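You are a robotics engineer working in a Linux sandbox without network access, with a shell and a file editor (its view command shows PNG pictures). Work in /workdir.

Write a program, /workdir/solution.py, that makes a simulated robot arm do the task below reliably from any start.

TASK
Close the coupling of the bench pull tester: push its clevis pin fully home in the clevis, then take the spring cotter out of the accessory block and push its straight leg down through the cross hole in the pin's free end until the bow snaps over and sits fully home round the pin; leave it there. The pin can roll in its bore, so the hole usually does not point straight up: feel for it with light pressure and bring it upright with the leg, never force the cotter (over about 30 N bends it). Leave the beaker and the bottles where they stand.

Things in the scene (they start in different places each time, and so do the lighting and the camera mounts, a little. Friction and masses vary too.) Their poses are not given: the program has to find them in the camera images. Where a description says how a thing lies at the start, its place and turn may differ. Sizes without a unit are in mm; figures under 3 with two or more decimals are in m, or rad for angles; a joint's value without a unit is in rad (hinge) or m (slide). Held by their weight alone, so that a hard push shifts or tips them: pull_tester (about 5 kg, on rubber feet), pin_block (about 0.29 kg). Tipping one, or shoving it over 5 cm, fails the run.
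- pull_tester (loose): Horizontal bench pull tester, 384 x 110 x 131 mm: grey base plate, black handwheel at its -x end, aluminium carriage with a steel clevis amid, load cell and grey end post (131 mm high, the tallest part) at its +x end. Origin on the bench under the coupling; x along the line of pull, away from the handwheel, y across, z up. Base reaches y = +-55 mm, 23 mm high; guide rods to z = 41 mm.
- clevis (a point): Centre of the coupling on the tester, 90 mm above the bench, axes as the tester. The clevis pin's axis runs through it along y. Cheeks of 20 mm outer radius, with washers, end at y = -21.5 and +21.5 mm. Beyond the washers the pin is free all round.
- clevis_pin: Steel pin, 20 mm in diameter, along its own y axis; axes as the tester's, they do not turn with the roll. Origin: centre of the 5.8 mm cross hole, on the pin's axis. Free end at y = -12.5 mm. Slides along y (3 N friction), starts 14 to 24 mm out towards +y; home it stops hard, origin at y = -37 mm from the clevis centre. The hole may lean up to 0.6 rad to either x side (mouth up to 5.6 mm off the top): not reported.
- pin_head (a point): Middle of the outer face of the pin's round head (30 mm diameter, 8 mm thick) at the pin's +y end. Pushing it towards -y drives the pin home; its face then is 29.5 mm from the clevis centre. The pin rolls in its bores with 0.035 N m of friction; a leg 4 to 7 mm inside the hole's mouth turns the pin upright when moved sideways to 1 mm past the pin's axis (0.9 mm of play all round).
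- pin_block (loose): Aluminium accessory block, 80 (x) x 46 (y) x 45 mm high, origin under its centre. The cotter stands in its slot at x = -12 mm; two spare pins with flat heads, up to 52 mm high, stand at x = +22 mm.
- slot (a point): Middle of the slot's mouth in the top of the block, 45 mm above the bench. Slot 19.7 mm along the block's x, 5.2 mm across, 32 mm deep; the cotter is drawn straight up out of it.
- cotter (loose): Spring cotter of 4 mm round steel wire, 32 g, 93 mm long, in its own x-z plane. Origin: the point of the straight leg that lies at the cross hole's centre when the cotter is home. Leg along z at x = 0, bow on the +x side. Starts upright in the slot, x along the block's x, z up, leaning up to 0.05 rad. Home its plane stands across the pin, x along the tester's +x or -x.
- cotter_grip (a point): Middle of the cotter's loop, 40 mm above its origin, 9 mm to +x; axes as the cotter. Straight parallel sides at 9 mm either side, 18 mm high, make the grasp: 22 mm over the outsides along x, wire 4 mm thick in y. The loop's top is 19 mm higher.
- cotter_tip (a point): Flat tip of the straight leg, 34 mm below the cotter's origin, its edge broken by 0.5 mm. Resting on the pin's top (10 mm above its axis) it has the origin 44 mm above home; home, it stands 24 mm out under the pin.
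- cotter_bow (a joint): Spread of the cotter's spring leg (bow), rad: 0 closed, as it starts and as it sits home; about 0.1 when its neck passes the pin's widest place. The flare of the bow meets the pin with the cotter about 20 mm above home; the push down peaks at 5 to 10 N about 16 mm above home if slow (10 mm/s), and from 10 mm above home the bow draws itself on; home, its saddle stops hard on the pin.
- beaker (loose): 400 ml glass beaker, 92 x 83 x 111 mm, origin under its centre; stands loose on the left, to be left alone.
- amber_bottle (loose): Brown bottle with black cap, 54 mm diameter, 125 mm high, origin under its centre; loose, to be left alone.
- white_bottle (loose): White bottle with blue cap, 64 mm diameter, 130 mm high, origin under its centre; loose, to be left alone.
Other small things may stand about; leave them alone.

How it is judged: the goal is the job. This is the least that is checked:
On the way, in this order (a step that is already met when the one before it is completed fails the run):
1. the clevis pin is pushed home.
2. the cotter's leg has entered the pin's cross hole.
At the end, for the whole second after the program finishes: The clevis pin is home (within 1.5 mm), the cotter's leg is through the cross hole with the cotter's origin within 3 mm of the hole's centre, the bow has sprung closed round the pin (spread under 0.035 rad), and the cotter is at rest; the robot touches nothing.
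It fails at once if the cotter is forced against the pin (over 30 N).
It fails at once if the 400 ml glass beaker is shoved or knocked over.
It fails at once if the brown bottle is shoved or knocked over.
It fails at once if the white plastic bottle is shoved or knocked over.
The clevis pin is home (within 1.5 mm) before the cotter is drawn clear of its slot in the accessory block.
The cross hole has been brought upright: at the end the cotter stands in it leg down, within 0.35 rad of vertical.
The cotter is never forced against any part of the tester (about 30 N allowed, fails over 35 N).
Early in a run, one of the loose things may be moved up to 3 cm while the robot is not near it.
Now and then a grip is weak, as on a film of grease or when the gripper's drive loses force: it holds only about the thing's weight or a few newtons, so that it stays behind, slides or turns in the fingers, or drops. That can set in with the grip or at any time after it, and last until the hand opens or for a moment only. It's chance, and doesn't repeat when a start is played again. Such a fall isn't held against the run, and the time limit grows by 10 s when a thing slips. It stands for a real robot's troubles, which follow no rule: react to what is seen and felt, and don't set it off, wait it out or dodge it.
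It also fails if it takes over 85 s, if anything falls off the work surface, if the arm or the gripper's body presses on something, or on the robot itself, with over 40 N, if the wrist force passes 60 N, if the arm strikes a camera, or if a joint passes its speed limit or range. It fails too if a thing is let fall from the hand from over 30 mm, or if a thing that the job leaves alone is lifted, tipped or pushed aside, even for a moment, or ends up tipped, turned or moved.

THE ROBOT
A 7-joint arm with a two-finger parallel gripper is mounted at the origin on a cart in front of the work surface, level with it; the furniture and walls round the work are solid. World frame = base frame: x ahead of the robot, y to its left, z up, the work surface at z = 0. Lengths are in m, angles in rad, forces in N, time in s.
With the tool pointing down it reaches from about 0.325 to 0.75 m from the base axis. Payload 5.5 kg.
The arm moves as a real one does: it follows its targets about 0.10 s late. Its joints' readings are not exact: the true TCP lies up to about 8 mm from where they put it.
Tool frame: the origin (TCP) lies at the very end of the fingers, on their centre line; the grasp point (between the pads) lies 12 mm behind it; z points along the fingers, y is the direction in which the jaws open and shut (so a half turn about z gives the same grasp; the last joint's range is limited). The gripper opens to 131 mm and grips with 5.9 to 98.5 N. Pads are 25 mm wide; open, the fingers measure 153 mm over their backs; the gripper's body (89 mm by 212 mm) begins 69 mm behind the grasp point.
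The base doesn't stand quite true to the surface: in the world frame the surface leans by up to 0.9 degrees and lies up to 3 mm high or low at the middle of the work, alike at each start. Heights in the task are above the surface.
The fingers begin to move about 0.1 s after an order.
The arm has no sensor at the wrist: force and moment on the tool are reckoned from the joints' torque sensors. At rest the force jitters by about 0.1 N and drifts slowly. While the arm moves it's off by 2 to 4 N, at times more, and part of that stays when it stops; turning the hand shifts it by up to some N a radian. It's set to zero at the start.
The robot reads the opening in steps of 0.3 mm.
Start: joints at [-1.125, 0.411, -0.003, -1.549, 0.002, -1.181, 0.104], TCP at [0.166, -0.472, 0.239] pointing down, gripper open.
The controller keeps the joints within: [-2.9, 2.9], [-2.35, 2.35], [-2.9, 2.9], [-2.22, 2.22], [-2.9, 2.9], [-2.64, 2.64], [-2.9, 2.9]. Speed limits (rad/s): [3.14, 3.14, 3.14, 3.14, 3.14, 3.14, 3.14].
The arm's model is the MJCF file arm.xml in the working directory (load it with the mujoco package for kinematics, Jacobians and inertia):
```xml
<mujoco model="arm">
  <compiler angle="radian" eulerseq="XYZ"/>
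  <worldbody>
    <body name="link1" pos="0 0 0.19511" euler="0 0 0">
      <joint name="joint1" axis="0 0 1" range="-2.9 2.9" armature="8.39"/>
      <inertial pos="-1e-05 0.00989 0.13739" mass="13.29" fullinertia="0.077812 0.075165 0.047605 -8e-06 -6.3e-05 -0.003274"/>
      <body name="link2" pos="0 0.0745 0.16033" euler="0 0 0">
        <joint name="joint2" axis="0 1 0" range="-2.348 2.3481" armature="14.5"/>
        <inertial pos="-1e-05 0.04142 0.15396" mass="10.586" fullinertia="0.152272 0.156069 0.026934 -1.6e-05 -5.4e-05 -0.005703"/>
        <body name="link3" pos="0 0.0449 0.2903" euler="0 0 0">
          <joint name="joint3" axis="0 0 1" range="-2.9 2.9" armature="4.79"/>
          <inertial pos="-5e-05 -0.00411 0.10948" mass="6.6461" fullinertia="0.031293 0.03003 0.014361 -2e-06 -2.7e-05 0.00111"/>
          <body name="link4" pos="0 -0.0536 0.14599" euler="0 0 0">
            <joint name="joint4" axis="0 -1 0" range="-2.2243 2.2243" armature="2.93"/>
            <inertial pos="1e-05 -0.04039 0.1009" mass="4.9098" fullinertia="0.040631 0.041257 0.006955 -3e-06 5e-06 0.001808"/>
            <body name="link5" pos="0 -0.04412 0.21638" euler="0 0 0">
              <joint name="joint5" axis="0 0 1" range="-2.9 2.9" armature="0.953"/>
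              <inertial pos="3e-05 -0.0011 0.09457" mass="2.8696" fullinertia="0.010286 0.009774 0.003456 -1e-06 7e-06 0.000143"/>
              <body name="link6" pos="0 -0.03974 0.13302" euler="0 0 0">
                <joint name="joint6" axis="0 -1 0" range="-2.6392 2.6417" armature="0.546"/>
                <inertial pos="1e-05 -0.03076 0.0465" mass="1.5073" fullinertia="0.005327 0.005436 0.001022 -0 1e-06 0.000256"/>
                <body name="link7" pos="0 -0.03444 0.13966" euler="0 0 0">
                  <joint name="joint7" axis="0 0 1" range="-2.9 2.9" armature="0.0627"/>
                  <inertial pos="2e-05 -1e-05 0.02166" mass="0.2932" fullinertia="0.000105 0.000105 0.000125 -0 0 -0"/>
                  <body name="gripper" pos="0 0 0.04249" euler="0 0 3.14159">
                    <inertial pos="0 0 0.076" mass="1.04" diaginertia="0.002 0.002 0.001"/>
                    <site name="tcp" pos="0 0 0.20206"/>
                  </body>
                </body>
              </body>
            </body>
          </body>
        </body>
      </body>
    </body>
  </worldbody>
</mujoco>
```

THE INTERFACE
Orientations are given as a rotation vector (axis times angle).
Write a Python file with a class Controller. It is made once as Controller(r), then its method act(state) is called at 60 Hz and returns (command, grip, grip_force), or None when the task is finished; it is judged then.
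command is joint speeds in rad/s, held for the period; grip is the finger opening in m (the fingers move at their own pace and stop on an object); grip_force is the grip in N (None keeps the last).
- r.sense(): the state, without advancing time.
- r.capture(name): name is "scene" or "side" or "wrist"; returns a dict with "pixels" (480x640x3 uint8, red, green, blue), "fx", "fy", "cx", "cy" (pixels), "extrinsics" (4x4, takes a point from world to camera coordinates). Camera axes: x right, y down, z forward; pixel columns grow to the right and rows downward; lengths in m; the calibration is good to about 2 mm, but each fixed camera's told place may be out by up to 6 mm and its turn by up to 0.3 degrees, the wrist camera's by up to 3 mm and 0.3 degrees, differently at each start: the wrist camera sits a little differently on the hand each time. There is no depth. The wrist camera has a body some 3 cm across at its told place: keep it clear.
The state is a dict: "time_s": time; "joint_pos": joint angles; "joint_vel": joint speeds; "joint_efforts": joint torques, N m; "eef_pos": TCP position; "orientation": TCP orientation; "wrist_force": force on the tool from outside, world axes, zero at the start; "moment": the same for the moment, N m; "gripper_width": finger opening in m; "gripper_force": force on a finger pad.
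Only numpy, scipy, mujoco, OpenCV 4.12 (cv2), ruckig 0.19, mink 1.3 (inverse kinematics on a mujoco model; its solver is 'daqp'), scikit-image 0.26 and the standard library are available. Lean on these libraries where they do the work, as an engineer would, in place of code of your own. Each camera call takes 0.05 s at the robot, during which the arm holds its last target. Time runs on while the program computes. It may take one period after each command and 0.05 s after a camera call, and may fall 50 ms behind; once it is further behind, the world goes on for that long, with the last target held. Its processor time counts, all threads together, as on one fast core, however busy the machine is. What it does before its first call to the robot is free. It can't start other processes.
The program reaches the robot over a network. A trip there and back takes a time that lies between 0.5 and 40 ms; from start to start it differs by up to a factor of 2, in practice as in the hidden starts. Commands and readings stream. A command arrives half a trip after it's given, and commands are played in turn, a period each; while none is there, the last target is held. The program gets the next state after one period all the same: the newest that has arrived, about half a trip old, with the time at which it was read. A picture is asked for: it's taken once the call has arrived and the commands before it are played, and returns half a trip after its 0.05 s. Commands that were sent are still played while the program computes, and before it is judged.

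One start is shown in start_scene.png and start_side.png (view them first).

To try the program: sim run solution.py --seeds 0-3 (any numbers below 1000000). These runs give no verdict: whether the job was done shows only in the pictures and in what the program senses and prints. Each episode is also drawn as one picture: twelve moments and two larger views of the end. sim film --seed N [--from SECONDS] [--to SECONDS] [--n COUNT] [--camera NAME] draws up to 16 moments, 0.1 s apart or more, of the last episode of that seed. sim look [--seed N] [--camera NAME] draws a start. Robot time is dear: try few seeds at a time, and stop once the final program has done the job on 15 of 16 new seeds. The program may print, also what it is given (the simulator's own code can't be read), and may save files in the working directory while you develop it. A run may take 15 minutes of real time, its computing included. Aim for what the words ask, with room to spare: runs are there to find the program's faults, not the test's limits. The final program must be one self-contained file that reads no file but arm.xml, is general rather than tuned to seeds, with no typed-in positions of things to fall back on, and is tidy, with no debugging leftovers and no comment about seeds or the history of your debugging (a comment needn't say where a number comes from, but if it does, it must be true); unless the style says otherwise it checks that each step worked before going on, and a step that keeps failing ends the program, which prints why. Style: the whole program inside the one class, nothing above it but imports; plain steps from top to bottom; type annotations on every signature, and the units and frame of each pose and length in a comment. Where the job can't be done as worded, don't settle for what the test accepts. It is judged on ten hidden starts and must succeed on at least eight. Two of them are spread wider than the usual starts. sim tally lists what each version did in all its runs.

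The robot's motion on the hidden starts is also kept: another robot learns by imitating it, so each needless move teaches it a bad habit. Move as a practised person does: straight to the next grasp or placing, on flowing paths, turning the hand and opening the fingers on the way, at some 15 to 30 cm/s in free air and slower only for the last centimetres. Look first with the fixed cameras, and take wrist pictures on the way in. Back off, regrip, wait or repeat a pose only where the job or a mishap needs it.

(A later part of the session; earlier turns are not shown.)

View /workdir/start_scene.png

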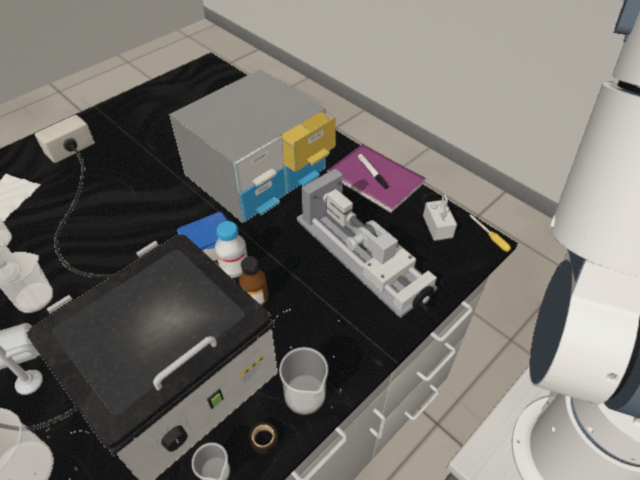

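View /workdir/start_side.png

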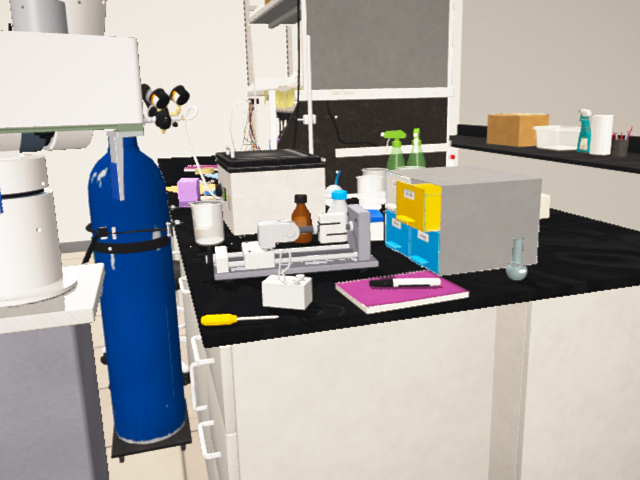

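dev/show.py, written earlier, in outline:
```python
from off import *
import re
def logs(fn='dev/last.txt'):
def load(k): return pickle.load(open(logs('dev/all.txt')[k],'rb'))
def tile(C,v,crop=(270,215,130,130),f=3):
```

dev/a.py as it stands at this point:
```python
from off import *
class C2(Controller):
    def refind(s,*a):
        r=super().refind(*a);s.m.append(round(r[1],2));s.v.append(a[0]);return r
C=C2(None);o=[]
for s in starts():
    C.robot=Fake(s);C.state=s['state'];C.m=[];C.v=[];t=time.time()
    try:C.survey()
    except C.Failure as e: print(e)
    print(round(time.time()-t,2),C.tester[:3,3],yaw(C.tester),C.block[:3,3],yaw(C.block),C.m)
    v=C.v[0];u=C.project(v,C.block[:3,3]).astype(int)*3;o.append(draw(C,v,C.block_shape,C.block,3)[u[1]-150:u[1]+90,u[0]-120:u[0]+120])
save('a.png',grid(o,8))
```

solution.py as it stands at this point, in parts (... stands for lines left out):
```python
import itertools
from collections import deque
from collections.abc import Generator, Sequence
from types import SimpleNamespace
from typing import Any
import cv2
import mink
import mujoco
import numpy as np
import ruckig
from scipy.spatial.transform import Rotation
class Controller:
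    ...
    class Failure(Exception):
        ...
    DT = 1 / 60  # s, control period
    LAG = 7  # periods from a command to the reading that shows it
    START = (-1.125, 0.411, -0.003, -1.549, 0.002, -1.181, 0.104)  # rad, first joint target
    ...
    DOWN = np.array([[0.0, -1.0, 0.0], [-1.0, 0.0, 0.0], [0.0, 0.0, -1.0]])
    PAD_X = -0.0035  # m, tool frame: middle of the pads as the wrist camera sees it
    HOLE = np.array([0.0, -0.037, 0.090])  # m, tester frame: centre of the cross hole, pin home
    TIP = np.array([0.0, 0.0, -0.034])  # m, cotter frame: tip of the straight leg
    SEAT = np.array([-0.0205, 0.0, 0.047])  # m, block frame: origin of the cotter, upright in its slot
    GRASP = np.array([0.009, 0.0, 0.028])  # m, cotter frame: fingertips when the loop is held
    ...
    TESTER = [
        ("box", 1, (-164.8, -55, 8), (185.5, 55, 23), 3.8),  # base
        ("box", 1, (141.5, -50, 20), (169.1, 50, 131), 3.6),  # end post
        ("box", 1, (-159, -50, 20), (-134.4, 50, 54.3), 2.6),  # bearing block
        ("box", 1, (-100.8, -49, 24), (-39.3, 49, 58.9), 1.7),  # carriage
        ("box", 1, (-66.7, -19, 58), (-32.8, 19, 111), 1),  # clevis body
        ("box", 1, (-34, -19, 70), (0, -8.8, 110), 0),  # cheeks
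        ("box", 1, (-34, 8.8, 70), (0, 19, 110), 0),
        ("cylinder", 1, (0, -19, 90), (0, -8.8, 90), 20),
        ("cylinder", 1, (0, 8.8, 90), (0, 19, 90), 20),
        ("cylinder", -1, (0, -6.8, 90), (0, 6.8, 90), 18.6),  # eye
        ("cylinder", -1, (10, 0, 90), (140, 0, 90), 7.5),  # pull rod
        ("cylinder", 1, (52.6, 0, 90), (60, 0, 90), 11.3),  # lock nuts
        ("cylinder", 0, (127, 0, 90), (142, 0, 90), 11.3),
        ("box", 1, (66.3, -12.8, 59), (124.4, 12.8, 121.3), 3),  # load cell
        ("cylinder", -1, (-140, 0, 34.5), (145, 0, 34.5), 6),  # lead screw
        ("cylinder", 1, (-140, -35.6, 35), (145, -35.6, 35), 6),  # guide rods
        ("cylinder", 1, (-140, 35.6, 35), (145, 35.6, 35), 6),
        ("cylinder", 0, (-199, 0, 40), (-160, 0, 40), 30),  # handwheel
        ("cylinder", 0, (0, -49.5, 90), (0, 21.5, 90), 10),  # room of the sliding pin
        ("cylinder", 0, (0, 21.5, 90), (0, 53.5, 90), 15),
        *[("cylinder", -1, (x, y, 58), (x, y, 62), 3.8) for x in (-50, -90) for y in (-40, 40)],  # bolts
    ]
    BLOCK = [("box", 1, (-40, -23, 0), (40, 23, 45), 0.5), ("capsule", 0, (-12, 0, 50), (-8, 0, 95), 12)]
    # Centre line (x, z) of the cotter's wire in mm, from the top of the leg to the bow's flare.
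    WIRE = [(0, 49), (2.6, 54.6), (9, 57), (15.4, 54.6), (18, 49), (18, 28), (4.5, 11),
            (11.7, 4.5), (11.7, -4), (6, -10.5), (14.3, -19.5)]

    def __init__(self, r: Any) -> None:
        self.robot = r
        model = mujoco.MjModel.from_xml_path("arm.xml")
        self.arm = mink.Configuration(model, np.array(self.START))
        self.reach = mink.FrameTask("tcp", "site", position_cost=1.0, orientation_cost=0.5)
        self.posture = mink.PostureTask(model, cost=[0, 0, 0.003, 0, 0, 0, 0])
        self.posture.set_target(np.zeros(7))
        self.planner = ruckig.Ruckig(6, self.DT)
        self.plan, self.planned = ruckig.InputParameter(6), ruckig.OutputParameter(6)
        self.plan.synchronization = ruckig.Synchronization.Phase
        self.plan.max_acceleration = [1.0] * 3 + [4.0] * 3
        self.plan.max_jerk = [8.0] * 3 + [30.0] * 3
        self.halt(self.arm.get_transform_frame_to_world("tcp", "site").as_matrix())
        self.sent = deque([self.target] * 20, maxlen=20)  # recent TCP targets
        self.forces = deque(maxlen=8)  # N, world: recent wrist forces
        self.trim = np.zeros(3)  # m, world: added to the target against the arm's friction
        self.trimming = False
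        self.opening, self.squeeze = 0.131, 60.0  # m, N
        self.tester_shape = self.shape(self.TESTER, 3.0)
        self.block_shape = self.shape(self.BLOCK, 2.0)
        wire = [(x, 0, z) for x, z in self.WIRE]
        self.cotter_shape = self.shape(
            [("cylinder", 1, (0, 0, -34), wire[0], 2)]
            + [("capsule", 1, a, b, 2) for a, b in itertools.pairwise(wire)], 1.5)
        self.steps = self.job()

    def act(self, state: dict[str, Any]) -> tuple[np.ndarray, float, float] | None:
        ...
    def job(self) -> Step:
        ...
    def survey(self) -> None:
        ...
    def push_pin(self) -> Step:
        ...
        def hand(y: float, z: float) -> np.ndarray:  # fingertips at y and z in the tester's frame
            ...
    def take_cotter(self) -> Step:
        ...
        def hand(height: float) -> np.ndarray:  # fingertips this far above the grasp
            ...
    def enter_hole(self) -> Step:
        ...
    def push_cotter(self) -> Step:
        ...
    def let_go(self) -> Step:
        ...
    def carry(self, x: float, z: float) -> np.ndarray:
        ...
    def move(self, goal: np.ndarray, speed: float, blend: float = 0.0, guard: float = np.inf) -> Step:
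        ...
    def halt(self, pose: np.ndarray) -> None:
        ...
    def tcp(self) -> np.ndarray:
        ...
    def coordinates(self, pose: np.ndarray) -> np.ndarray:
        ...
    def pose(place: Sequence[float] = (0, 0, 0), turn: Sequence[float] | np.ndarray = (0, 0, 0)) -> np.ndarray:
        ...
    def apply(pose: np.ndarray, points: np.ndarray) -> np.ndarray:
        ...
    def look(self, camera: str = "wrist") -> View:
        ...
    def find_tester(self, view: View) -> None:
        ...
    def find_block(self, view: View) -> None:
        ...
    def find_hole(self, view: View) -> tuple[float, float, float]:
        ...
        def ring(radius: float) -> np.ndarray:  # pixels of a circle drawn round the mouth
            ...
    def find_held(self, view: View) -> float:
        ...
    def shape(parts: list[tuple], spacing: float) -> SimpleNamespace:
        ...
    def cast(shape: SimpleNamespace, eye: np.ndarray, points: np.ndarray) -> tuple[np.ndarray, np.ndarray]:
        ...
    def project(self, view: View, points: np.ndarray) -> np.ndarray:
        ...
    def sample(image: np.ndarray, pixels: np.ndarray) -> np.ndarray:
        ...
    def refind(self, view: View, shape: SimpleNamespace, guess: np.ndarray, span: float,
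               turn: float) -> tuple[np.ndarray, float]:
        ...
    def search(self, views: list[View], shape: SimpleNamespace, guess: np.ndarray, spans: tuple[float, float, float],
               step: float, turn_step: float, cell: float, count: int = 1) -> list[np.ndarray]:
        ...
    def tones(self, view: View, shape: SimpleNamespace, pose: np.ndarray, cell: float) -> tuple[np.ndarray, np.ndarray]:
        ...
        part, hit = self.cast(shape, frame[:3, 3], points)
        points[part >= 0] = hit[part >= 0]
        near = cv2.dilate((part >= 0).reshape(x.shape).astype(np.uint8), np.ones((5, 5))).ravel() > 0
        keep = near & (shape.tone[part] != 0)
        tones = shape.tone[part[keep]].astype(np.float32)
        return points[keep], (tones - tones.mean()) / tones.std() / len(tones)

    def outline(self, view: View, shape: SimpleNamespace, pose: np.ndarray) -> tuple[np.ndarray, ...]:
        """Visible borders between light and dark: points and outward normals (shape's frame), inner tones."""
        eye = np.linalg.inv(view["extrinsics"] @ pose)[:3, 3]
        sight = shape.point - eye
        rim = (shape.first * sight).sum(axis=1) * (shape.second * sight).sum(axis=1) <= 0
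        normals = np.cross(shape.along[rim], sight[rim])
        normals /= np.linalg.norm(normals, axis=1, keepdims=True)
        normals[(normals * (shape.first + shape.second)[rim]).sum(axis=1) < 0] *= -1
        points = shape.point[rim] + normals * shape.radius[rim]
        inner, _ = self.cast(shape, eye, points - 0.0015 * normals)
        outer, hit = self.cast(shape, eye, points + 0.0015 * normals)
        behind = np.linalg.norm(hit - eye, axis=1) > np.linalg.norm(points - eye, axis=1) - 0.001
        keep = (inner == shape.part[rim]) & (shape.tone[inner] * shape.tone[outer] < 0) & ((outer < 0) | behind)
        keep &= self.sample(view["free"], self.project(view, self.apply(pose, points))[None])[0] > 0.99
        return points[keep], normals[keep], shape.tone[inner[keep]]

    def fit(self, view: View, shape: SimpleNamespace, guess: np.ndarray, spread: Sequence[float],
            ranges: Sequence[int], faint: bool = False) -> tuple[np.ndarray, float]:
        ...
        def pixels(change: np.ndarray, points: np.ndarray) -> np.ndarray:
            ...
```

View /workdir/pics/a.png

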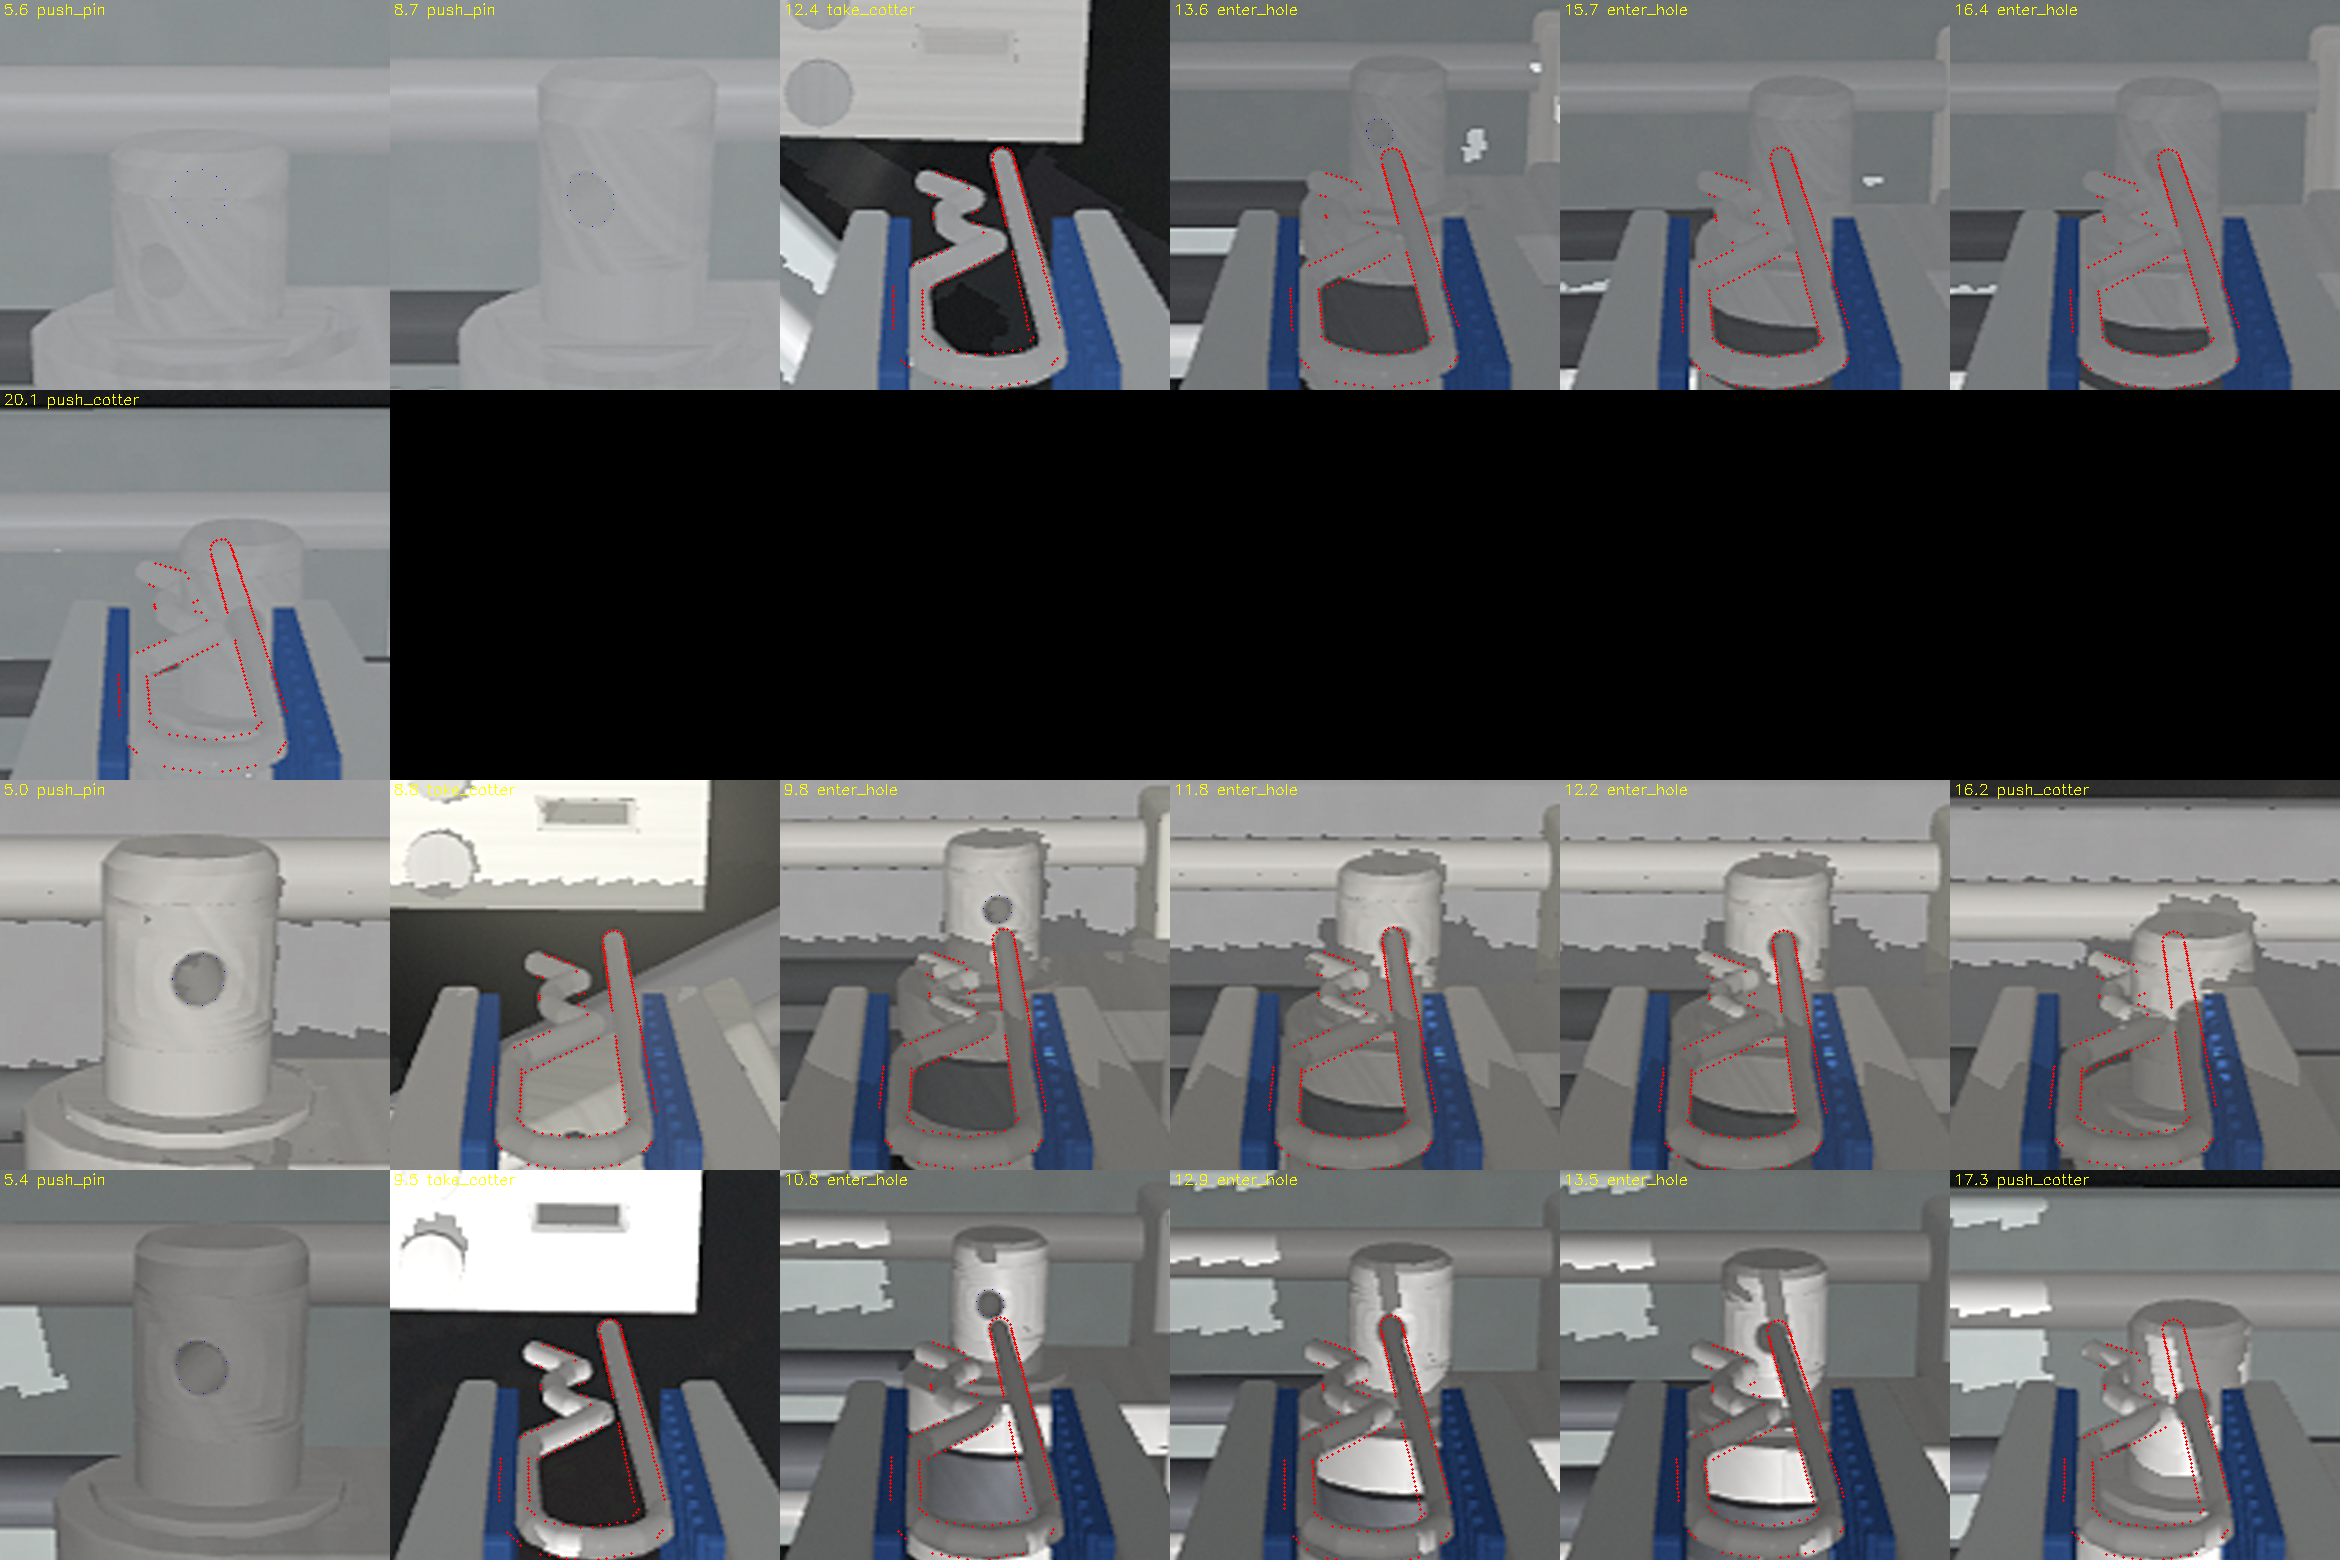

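```bash
cd /workdir/dev; cat > cba.py <<'E'
from show import *
from scipy.optimize import least_squares
C=Controller(None);V=[]
for k in logs('dev/all.txt'):
    for v in load(k)['V']:
        if v['where']=='take_cotter' and v['fits'][0][0]=='cotter' and v['fits'][0][2]>.6:
            V.append(dict(v,gray=v['pixels'].min(2).astype(np.float32),free=np.ones((480,640),np.float32),T=v['fits'][0][1]))
W0=np.array(C.WIRE,float)
def pts(W,v,T):
    eye=np.linalg.inv(v['extrinsics']@T)[:3,3];P=np.c_[np.r_[0,W[:,0]],np.zeros(len(W)+1),np.r_[-34,W[:,1]]]/1000;q=[];n=[]
    for i,(a,b) in enumerate(zip(P,P[1:])):
        for u in np.linspace(.15,.85,30 if i==0 else 6):
            p=a+u*(b-a);m=np.cross(b-a,p-eye);m/=np.linalg.norm(m)
            q+=[p+.002*m,p-.002*m];n+=[m,-m]
    for p in (P[0],P[-1]):
        for a in np.linspace(0,6.28,16):
            m=np.array([np.cos(a),np.sin(a),0]);q.append(p+.002*m);n.append(m)
    return np.array(q),np.array(n)
x=np.zeros(W0.size+6*len(V));sig=np.r_[np.tile([1,2.],len(W0)),np.tile([.002,.002,.0004,.03,.03,.02],len(V))];sig[0]=1e-3
get=lambda x,i:(W0+x[:W0.size].reshape(-1,2),V[i],V[i]['T']@C.pose(*x[W0.size+6*i:][:6].reshape(2,3)))
for it,L in enumerate((4,4,3,3,2,2,2)):
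    obs=[]
    for i,v in enumerate(V):
        W,_,T=get(x,i);q,n=pts(W,v,T);uv=C.project(v,C.apply(T,q));d=C.project(v,C.apply(T,q+n*1e-4))-uv;d/=np.linalg.norm(d,axis=1)[:,None]
        w=[(a,0,b) for a,b in W];sh=C.shape([("cylinder",1,(0,0,-34),w[0],2)]+[("capsule",1,a,b,2) for a,b in zip(w,w[1:])],9)
        ok=C.cast(sh,np.linalg.inv(v['extrinsics']@T)[:3,3],q+n*.0002)[0]<0
        s=np.arange(-L-1,L+1.1,.25);I=C.sample(v['gray'],uv[:,None]+s[:,None]*d[:,None]);G=I[:,:-6]-I[:,6:];s=s[3:-3]
        g=np.maximum(G-.6*G.max(1)[:,None],0)+1e-9;off=(g*s).sum(1)/g.sum(1)
        blue=C.sample(v['pixels'][...,2].astype(np.float32)-v['pixels'][...,0],(uv+2*d)[None])[0]>25
        obs.append((uv+off[:,None]*d,d,ok&(G.max(1)>35)&~blue))
    def f(x):
        r=[x/sig]
        for i,(e,d,ok) in enumerate(obs):
            W,v,T=get(x,i);r.append(((C.project(v,C.apply(T,pts(W,v,T)[0]))-e)*d).sum(1)[ok]*2)
        return np.hstack(r)
    x=least_squares(f,x,loss='soft_l1',x_scale=sig,max_nfev=3).x;print(np.median(abs(f(x)[len(x):]))/2)
W=get(x,0)[0];print([tuple(map(float,p)) for p in W.round(1)]);print(x[W0.size:].reshape(-1,6)*1000)
o=[]
for i,v in enumerate(V[:6]):
    im=cv2.resize(v['pixels'],None,fx=6,fy=6,interpolation=cv2.INTER_CUBIC);W,v,T=get(x,i)
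    for p in C.project(v,C.apply(T,pts(W,v,T)[0]))[obs[i][2]]: cv2.circle(im,tuple(((p+.5)*6).astype(int)),1,(255,0,0),-1)
    o.append(im[245*6:350*6,285*6:390*6])
save('a.png',grid(o,3))
E
python cba.py; python - <<'E'
from show import *
d=load(0);m=mujoco.MjModel.from_xml_path('arm.xml')
L=[l for l in d['L'] if 13.4<l['time_s']<17.2];q0=L[0]['joint_pos']
for l in L[::4]: print('%.2f'%l['time_s'],((l['joint_pos']-q0)*1000).round(1))
E
```

View /workdir/pics/a.png

```text
0.3792188774903224
0.15934688679124995
0.11795487484254169
0.11725506737286764
0.11978467784198941
0.11992924280899128
0.11816179958076523
[(-0.0, 48.9), (2.6, 55.6), (9.0, 57.7), (14.8, 55.6), (17.6, 49.6), (17.9, 26.2), (5.0, 11.9), (11.7, 4.9), (11.8, -5.0), (7.0, -10.4), (14.4, -19.8)]
[[ -0.3018   0.057   -0.0491   4.0309 -18.6896 -13.591 ]
 [  0.0609  -0.0982   0.2957   2.5648   4.3606  -8.3419]
 [ -0.3501  -0.1425  -0.0299   2.7523 -20.494   -2.1128]]
13.41 [0. 0. 0. 0. 0. 0. 0.]
13.47 [ 7.8 -4.2 -0.  -5.6  0.   0.3 46.8]
13.54 [12.1 -6.5 -0.  -8.6 -0.   0.5 73.6]
13.67 [ 13.2  -7.2  -0.2 -11.   -0.1   2.3  88.6]
13.73 [ 13.2  -7.2  -0.3 -11.9  -0.1   3.   89.9]
13.80 [ 13.3  -7.2  -0.2 -11.9  -0.1   3.8  90.3]
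13.87 [ 13.3  -6.8  -0.5 -11.7  -0.2   4.7  90.3]
13.93 [ 13.4  -1.7  -0.3 -11.6  -0.2   5.8  90.4]
14.00 [ 13.6   7.   -0.2 -10.9  -0.4   6.2  90.4]
14.07 [14.3 15.5 -0.1 -7.2 -1.8  7.2 90.5]
14.13 [15.1 22.6  0.  -4.  -2.4  8.1 90.5]
14.20 [15.4 25.7 -0.  -2.9 -2.6  8.1 90.5]
14.27 [15.8 25.7 -0.1 -1.3 -3.   8.2 90.5]
14.33 [16.2 25.7 -0.1  0.2 -3.2  8.2 91. ]
14.40 [16.5 25.8 -0.1  0.4 -3.3  8.2 91. ]
14.47 [16.7 26.3 -0.1  0.5 -3.4  8.2 91.2]
14.53 [16.8 27.  -0.1  0.3 -3.4  8.9 91.5]
14.60 [17.  27.6 -0.5  0.4 -3.5 10.5 91.5]
14.67 [16.9 28.  -0.9  0.4 -3.6 11.6 91.5]
14.73 [17.1 28.3 -0.8  0.4 -3.6 13.2 91.6]
14.80 [17.3 28.3 -0.8 -1.5 -3.6 15.1 91.9]
14.87 [17.5 28.4 -0.8 -4.7 -3.6 16.8 91.9]
14.93 [17.7 28.3 -0.8 -7.2 -3.6 18.5 92.3]
15.00 [17.8 28.4 -0.9 -8.6 -3.6 19.7 92.3]
15.07 [17.9 29.  -0.8 -9.  -3.6 20.6 92.3]
15.13 [17.9 30.  -0.8 -9.3 -3.6 21.4 92.3]
15.20 [17.9 30.7 -0.8 -9.4 -3.6 22.  92.3]
15.27 [17.9 31.4 -0.8 -9.4 -3.6 22.5 92.3]
15.33 [18.  32.  -0.8 -9.4 -3.6 23.  92.5]
15.40 [18.  32.6 -0.8 -9.4 -3.6 23.5 92.7]
15.47 [18.  33.2 -0.8 -9.4 -3.6 24.1 92.7]
15.53 [18.1 33.8 -0.8 -9.4 -3.6 24.8 92.7]
15.60 [18.1 34.3 -0.8 -9.4 -3.6 25.4 92.7]
15.67 [18.1 34.8 -0.8 -9.9 -3.6 26.2 92.7]
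15.79 [ 18.1  35.4  -0.8 -10.5  -3.6  26.9  92.7]
15.86 [ 18.1  35.3  -0.8 -10.8  -3.6  27.3  92.7]
15.93 [ 18.2  35.4  -0.9 -12.4  -3.6  28.6  92.7]
15.99 [ 18.6  35.4  -0.8 -14.4  -3.7  30.3  93. ]
16.06 [ 19.   35.3  -0.8 -16.4  -3.8  31.9  93.4]
16.12 [ 19.3  35.3  -0.8 -18.3  -3.8  33.3  93.7]
16.19 [ 19.6  35.1  -0.8 -20.3  -3.9  34.7  94. ]
16.26 [ 19.9  33.3  -0.8 -22.9  -3.9  35.3  94.3]
16.32 [ 20.2  30.7  -0.8 -25.3  -3.9  35.5  94.6]
16.39 [ 20.5  28.   -0.8 -27.1  -4.   36.9  94.9]
16.52 [ 21.   25.1  -0.8 -30.6  -4.   37.7  95.3]
16.59 [ 20.9  24.9  -0.8 -31.   -4.   37.9  95.3]
16.66 [ 20.9  24.9  -0.9 -31.4  -4.   38.9  95.3]
16.73 [ 21.   24.8  -0.9 -32.1  -3.9  40.4  95.3]
16.79 [ 21.   24.9  -0.9 -33.   -3.8  42.4  95.3]
16.86 [ 21.1  25.9  -0.9 -33.6  -3.7  44.6  95.3]
16.93 [ 21.   29.   -0.8 -34.7  -3.7  47.9  95.3]
16.99 [ 21.   32.1  -0.8 -36.   -3.7  51.5  95.3]
17.06 [ 21.   35.1  -0.8 -37.3  -3.7  55.   95.3]
17.12 [ 21.   37.5  -0.8 -38.7  -3.7  58.3  95.3]
17.19 [ 21.   39.7  -0.8 -40.   -3.7  61.6  95.3]
```

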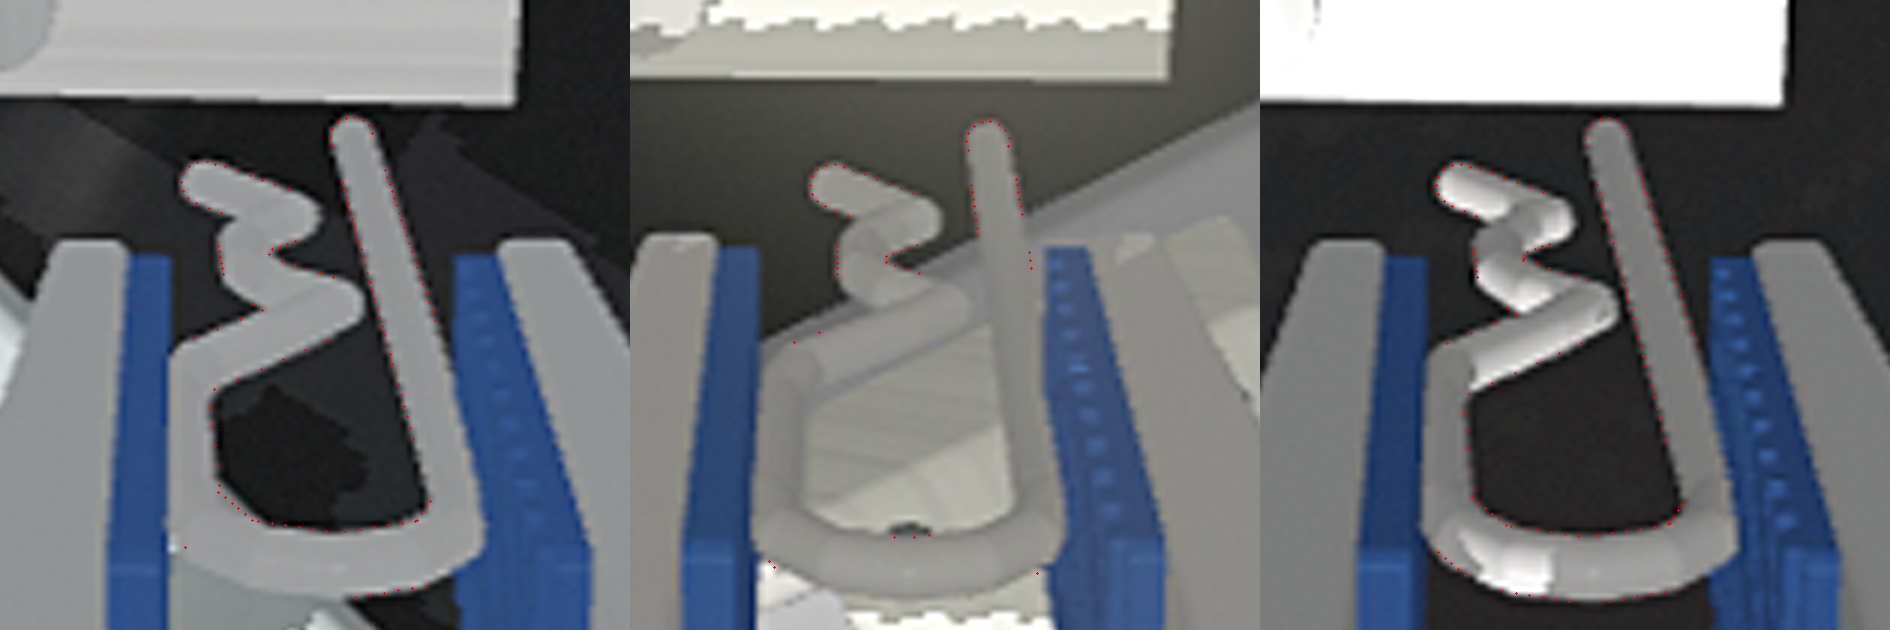

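```bash
cd /workdir; python - <<'E'
s=open('solution.py').read()
a=s.index("    WIRE = [");b=s.index("    def __init__")
s=s[:a]+'''    WIRE = [(0, 49), (2.6, 55.5), (9, 57.8), (15.2, 55.5), (18, 49), (18, 26.3), (5, 11.9),
            (11.7, 4.9), (11.7, -4.9), (7, -10.4), (14.4, -19.8)]

'''+s[b:]
s=s.replace('''    def outline(self''','''    def trace(self, view: View, shape: SimpleNamespace, poses: list[np.ndarray], shifts: np.ndarray,
              floor: float = -np.inf) -> tuple[np.ndarray, float]:
        """Of all poses moved by all world shifts, the one whose outline runs best along edges, and its score.

        Edges count by direction, however faint. Outline below the world height `floor` is left out.
        """
        if "grain" not in view:
            smooth = cv2.GaussianBlur(view["gray"], (0, 0), 0.7)
            dx, dy = cv2.Sobel(smooth, -1, 1, 0, scale=1 / 8), cv2.Sobel(smooth, -1, 0, 1, scale=1 / 8)
            weight = view["free"] / (dx * dx + dy * dy + 4)
            view["grain"] = cv2.merge([(dx * dx - dy * dy) * weight, 2 * dx * dy * weight])
        best = (poses[0], -1.0)
        for pose in poses:
            points, normals, _ = self.outline(view, shape, pose)
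            points, normals = self.apply(pose, points), normals @ pose[:3, :3].T
            points, normals = points[points[:, 2] > floor], normals[points[:, 2] > floor]
            if len(points) < 20:
                continue
            across = self.project(view, points + 1e-4 * normals) - self.project(view, points)
            angle = 2 * np.arctan2(across[:, 1], across[:, 0])
            weight = np.hypot(*np.gradient(self.project(view, points), axis=0).T) * 0 + 1
            grain = self.sample(view["grain"], self.project(view, points + shifts[:, None]))
            scores = (grain[..., 0] @ np.cos(angle) + grain[..., 1] @ np.sin(angle)) / len(points)
            if scores.max() > best[1]:
                best = (self.pose(shifts[scores.argmax()]) @ pose, float(scores.max()))
        return best

    def outline(self''',1)
open('solution.py','w').write(s)
E
cd dev; cat > a.py <<'E'
from show import *
C=Controller(None)
for k in logs('all.txt' if os.path.exists('all.txt') else 'dev/all.txt'):
    d=load(k);C.mount=d['mount']
    for v0 in d['V']:
        F=[f for f in v0['fits'] if f[0]=='cotter']
        if not F: continue
        C.robot=Fake({'wrist':v0});C.state=v0['state'];v=C.look();T=F[0][1]
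        fl=v0['tester'][2,3]+.1 if v0['where']!='take_cotter' else -1
        s0=C.trace(v,C.cotter_shape,[T],np.zeros((1,3)),fl)[1]
        R=T[:3,:3];zs=np.arange(-12,21,2.)
        sl=[C.trace(v,C.cotter_shape,[T@C.pose((0,0,z/1000))],np.array([[x,y,0] for x in(-.0003,0,.0003) for y in (-.0003,0,.0003)])@R.T,fl)[1] for z in zs]
        G=C.pose((.009,0,.04));ps=np.arange(-.3,.31,.05)
        pl=[C.trace(v,C.cotter_shape,[T@G@C.pose(turn=(p,0,0))@np.linalg.inv(G)],np.zeros((1,3)),fl)[1] for p in ps]
        print(k,v0['where'],'%.2f'%s0,(np.array(sl)*100).astype(int),(np.array(pl)*100).astype(int))
E
python a.py
```

```text
0 take_cotter 0.90 [38 42 40 46 57 85 89 86 64 39 44 41 42 39 31 27 30] [-5  4  2 -4  3 30 89 57  4  1  0  9 15]
0 enter_hole 0.59 [32 35 32 33 39 56 58 57 41 30 31 33 30 25 21 15 12] [ 6 10 14 10 11 24 58 21  3  5 14 20 24]
0 enter_hole 0.55 [43 42 33 25 34 55 55 49 40 36 38 31 26 26 20 16 17] [ 0  6  7  6 11 22 55 34  3  5 15 30 30]
0 enter_hole 0.53 [37 41 36 30 31 51 53 45 33 32 34 32 31 27 21 18 22] [ 2 10  8  6 15 21 52 34  2  6 12 24 30]
0 push_cotter 0.27 [27 29 28 23 20 29 28 35 31  8  4 11 11  8  4  1  0] [  -2    2    5   14    9   24   27   23   15   13   15   10 -100]
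1 take_cotter 0.76 [53 54 51 52 64 75 78 80 63 47 47 44 40 37 35 39 46] [ 3  9 12 11 23 56 75 53 20 14 29 24  1]
1 enter_hole 0.53 [30 35 35 30 37 47 55 53 44 34 34 27 28 30 31 28 30] [ 8 15 25 16 34 34 52 31 27 22 28 30 21]
1 enter_hole 0.59 [51 55 55 45 36 53 62 64 52 42 41 29 30 30 29 24 29] [ 8 12 17 13 26 42 58 45 30 24 20 32 30]
1 enter_hole 0.58 [51 52 48 44 42 63 58 55 42 39 35 31 33 34 33 27 33] [10 15 22 16 26 42 58 45 30 32 25 32 34]
1 push_cotter 0.60 [45 53 59 57 57 64 62 72 67 42 47 52 46 44 39 34 30] [  29   41   35   41   51   74   60   57   52   49   51   22 -100]
2 take_cotter 0.89 [46 54 60 63 64 86 91 90 67 48 48 40 44 42 39 32 37] [ 0  7  9  8 20 47 89 56  4  6 10 15 19]
2 enter_hole 0.61 [37 37 39 37 41 62 64 61 49 35 34 27 25 28 27 17 17] [14 20 26 19 16 40 60 19 -8 -8  6 13 17]
2 enter_hole 0.62 [40 47 45 35 40 58 64 54 42 40 31 23 19 13 16 15 17] [-2  0 12 18 19 46 61 38 11  3  1 17 24]
2 enter_hole 0.59 [28 42 44 40 46 56 59 65 55 42 36 29 28 19 18 19 21] [17 23 24 13 21 37 59 43 23 19 23 13  3]
2 push_cotter 0.56 [44 60 53 50 55 67 69 46 18  9 20 11  4  0  0 -3  3] [   1   27   28   28   30   65   55   42   18   19   37   32 -100]
```

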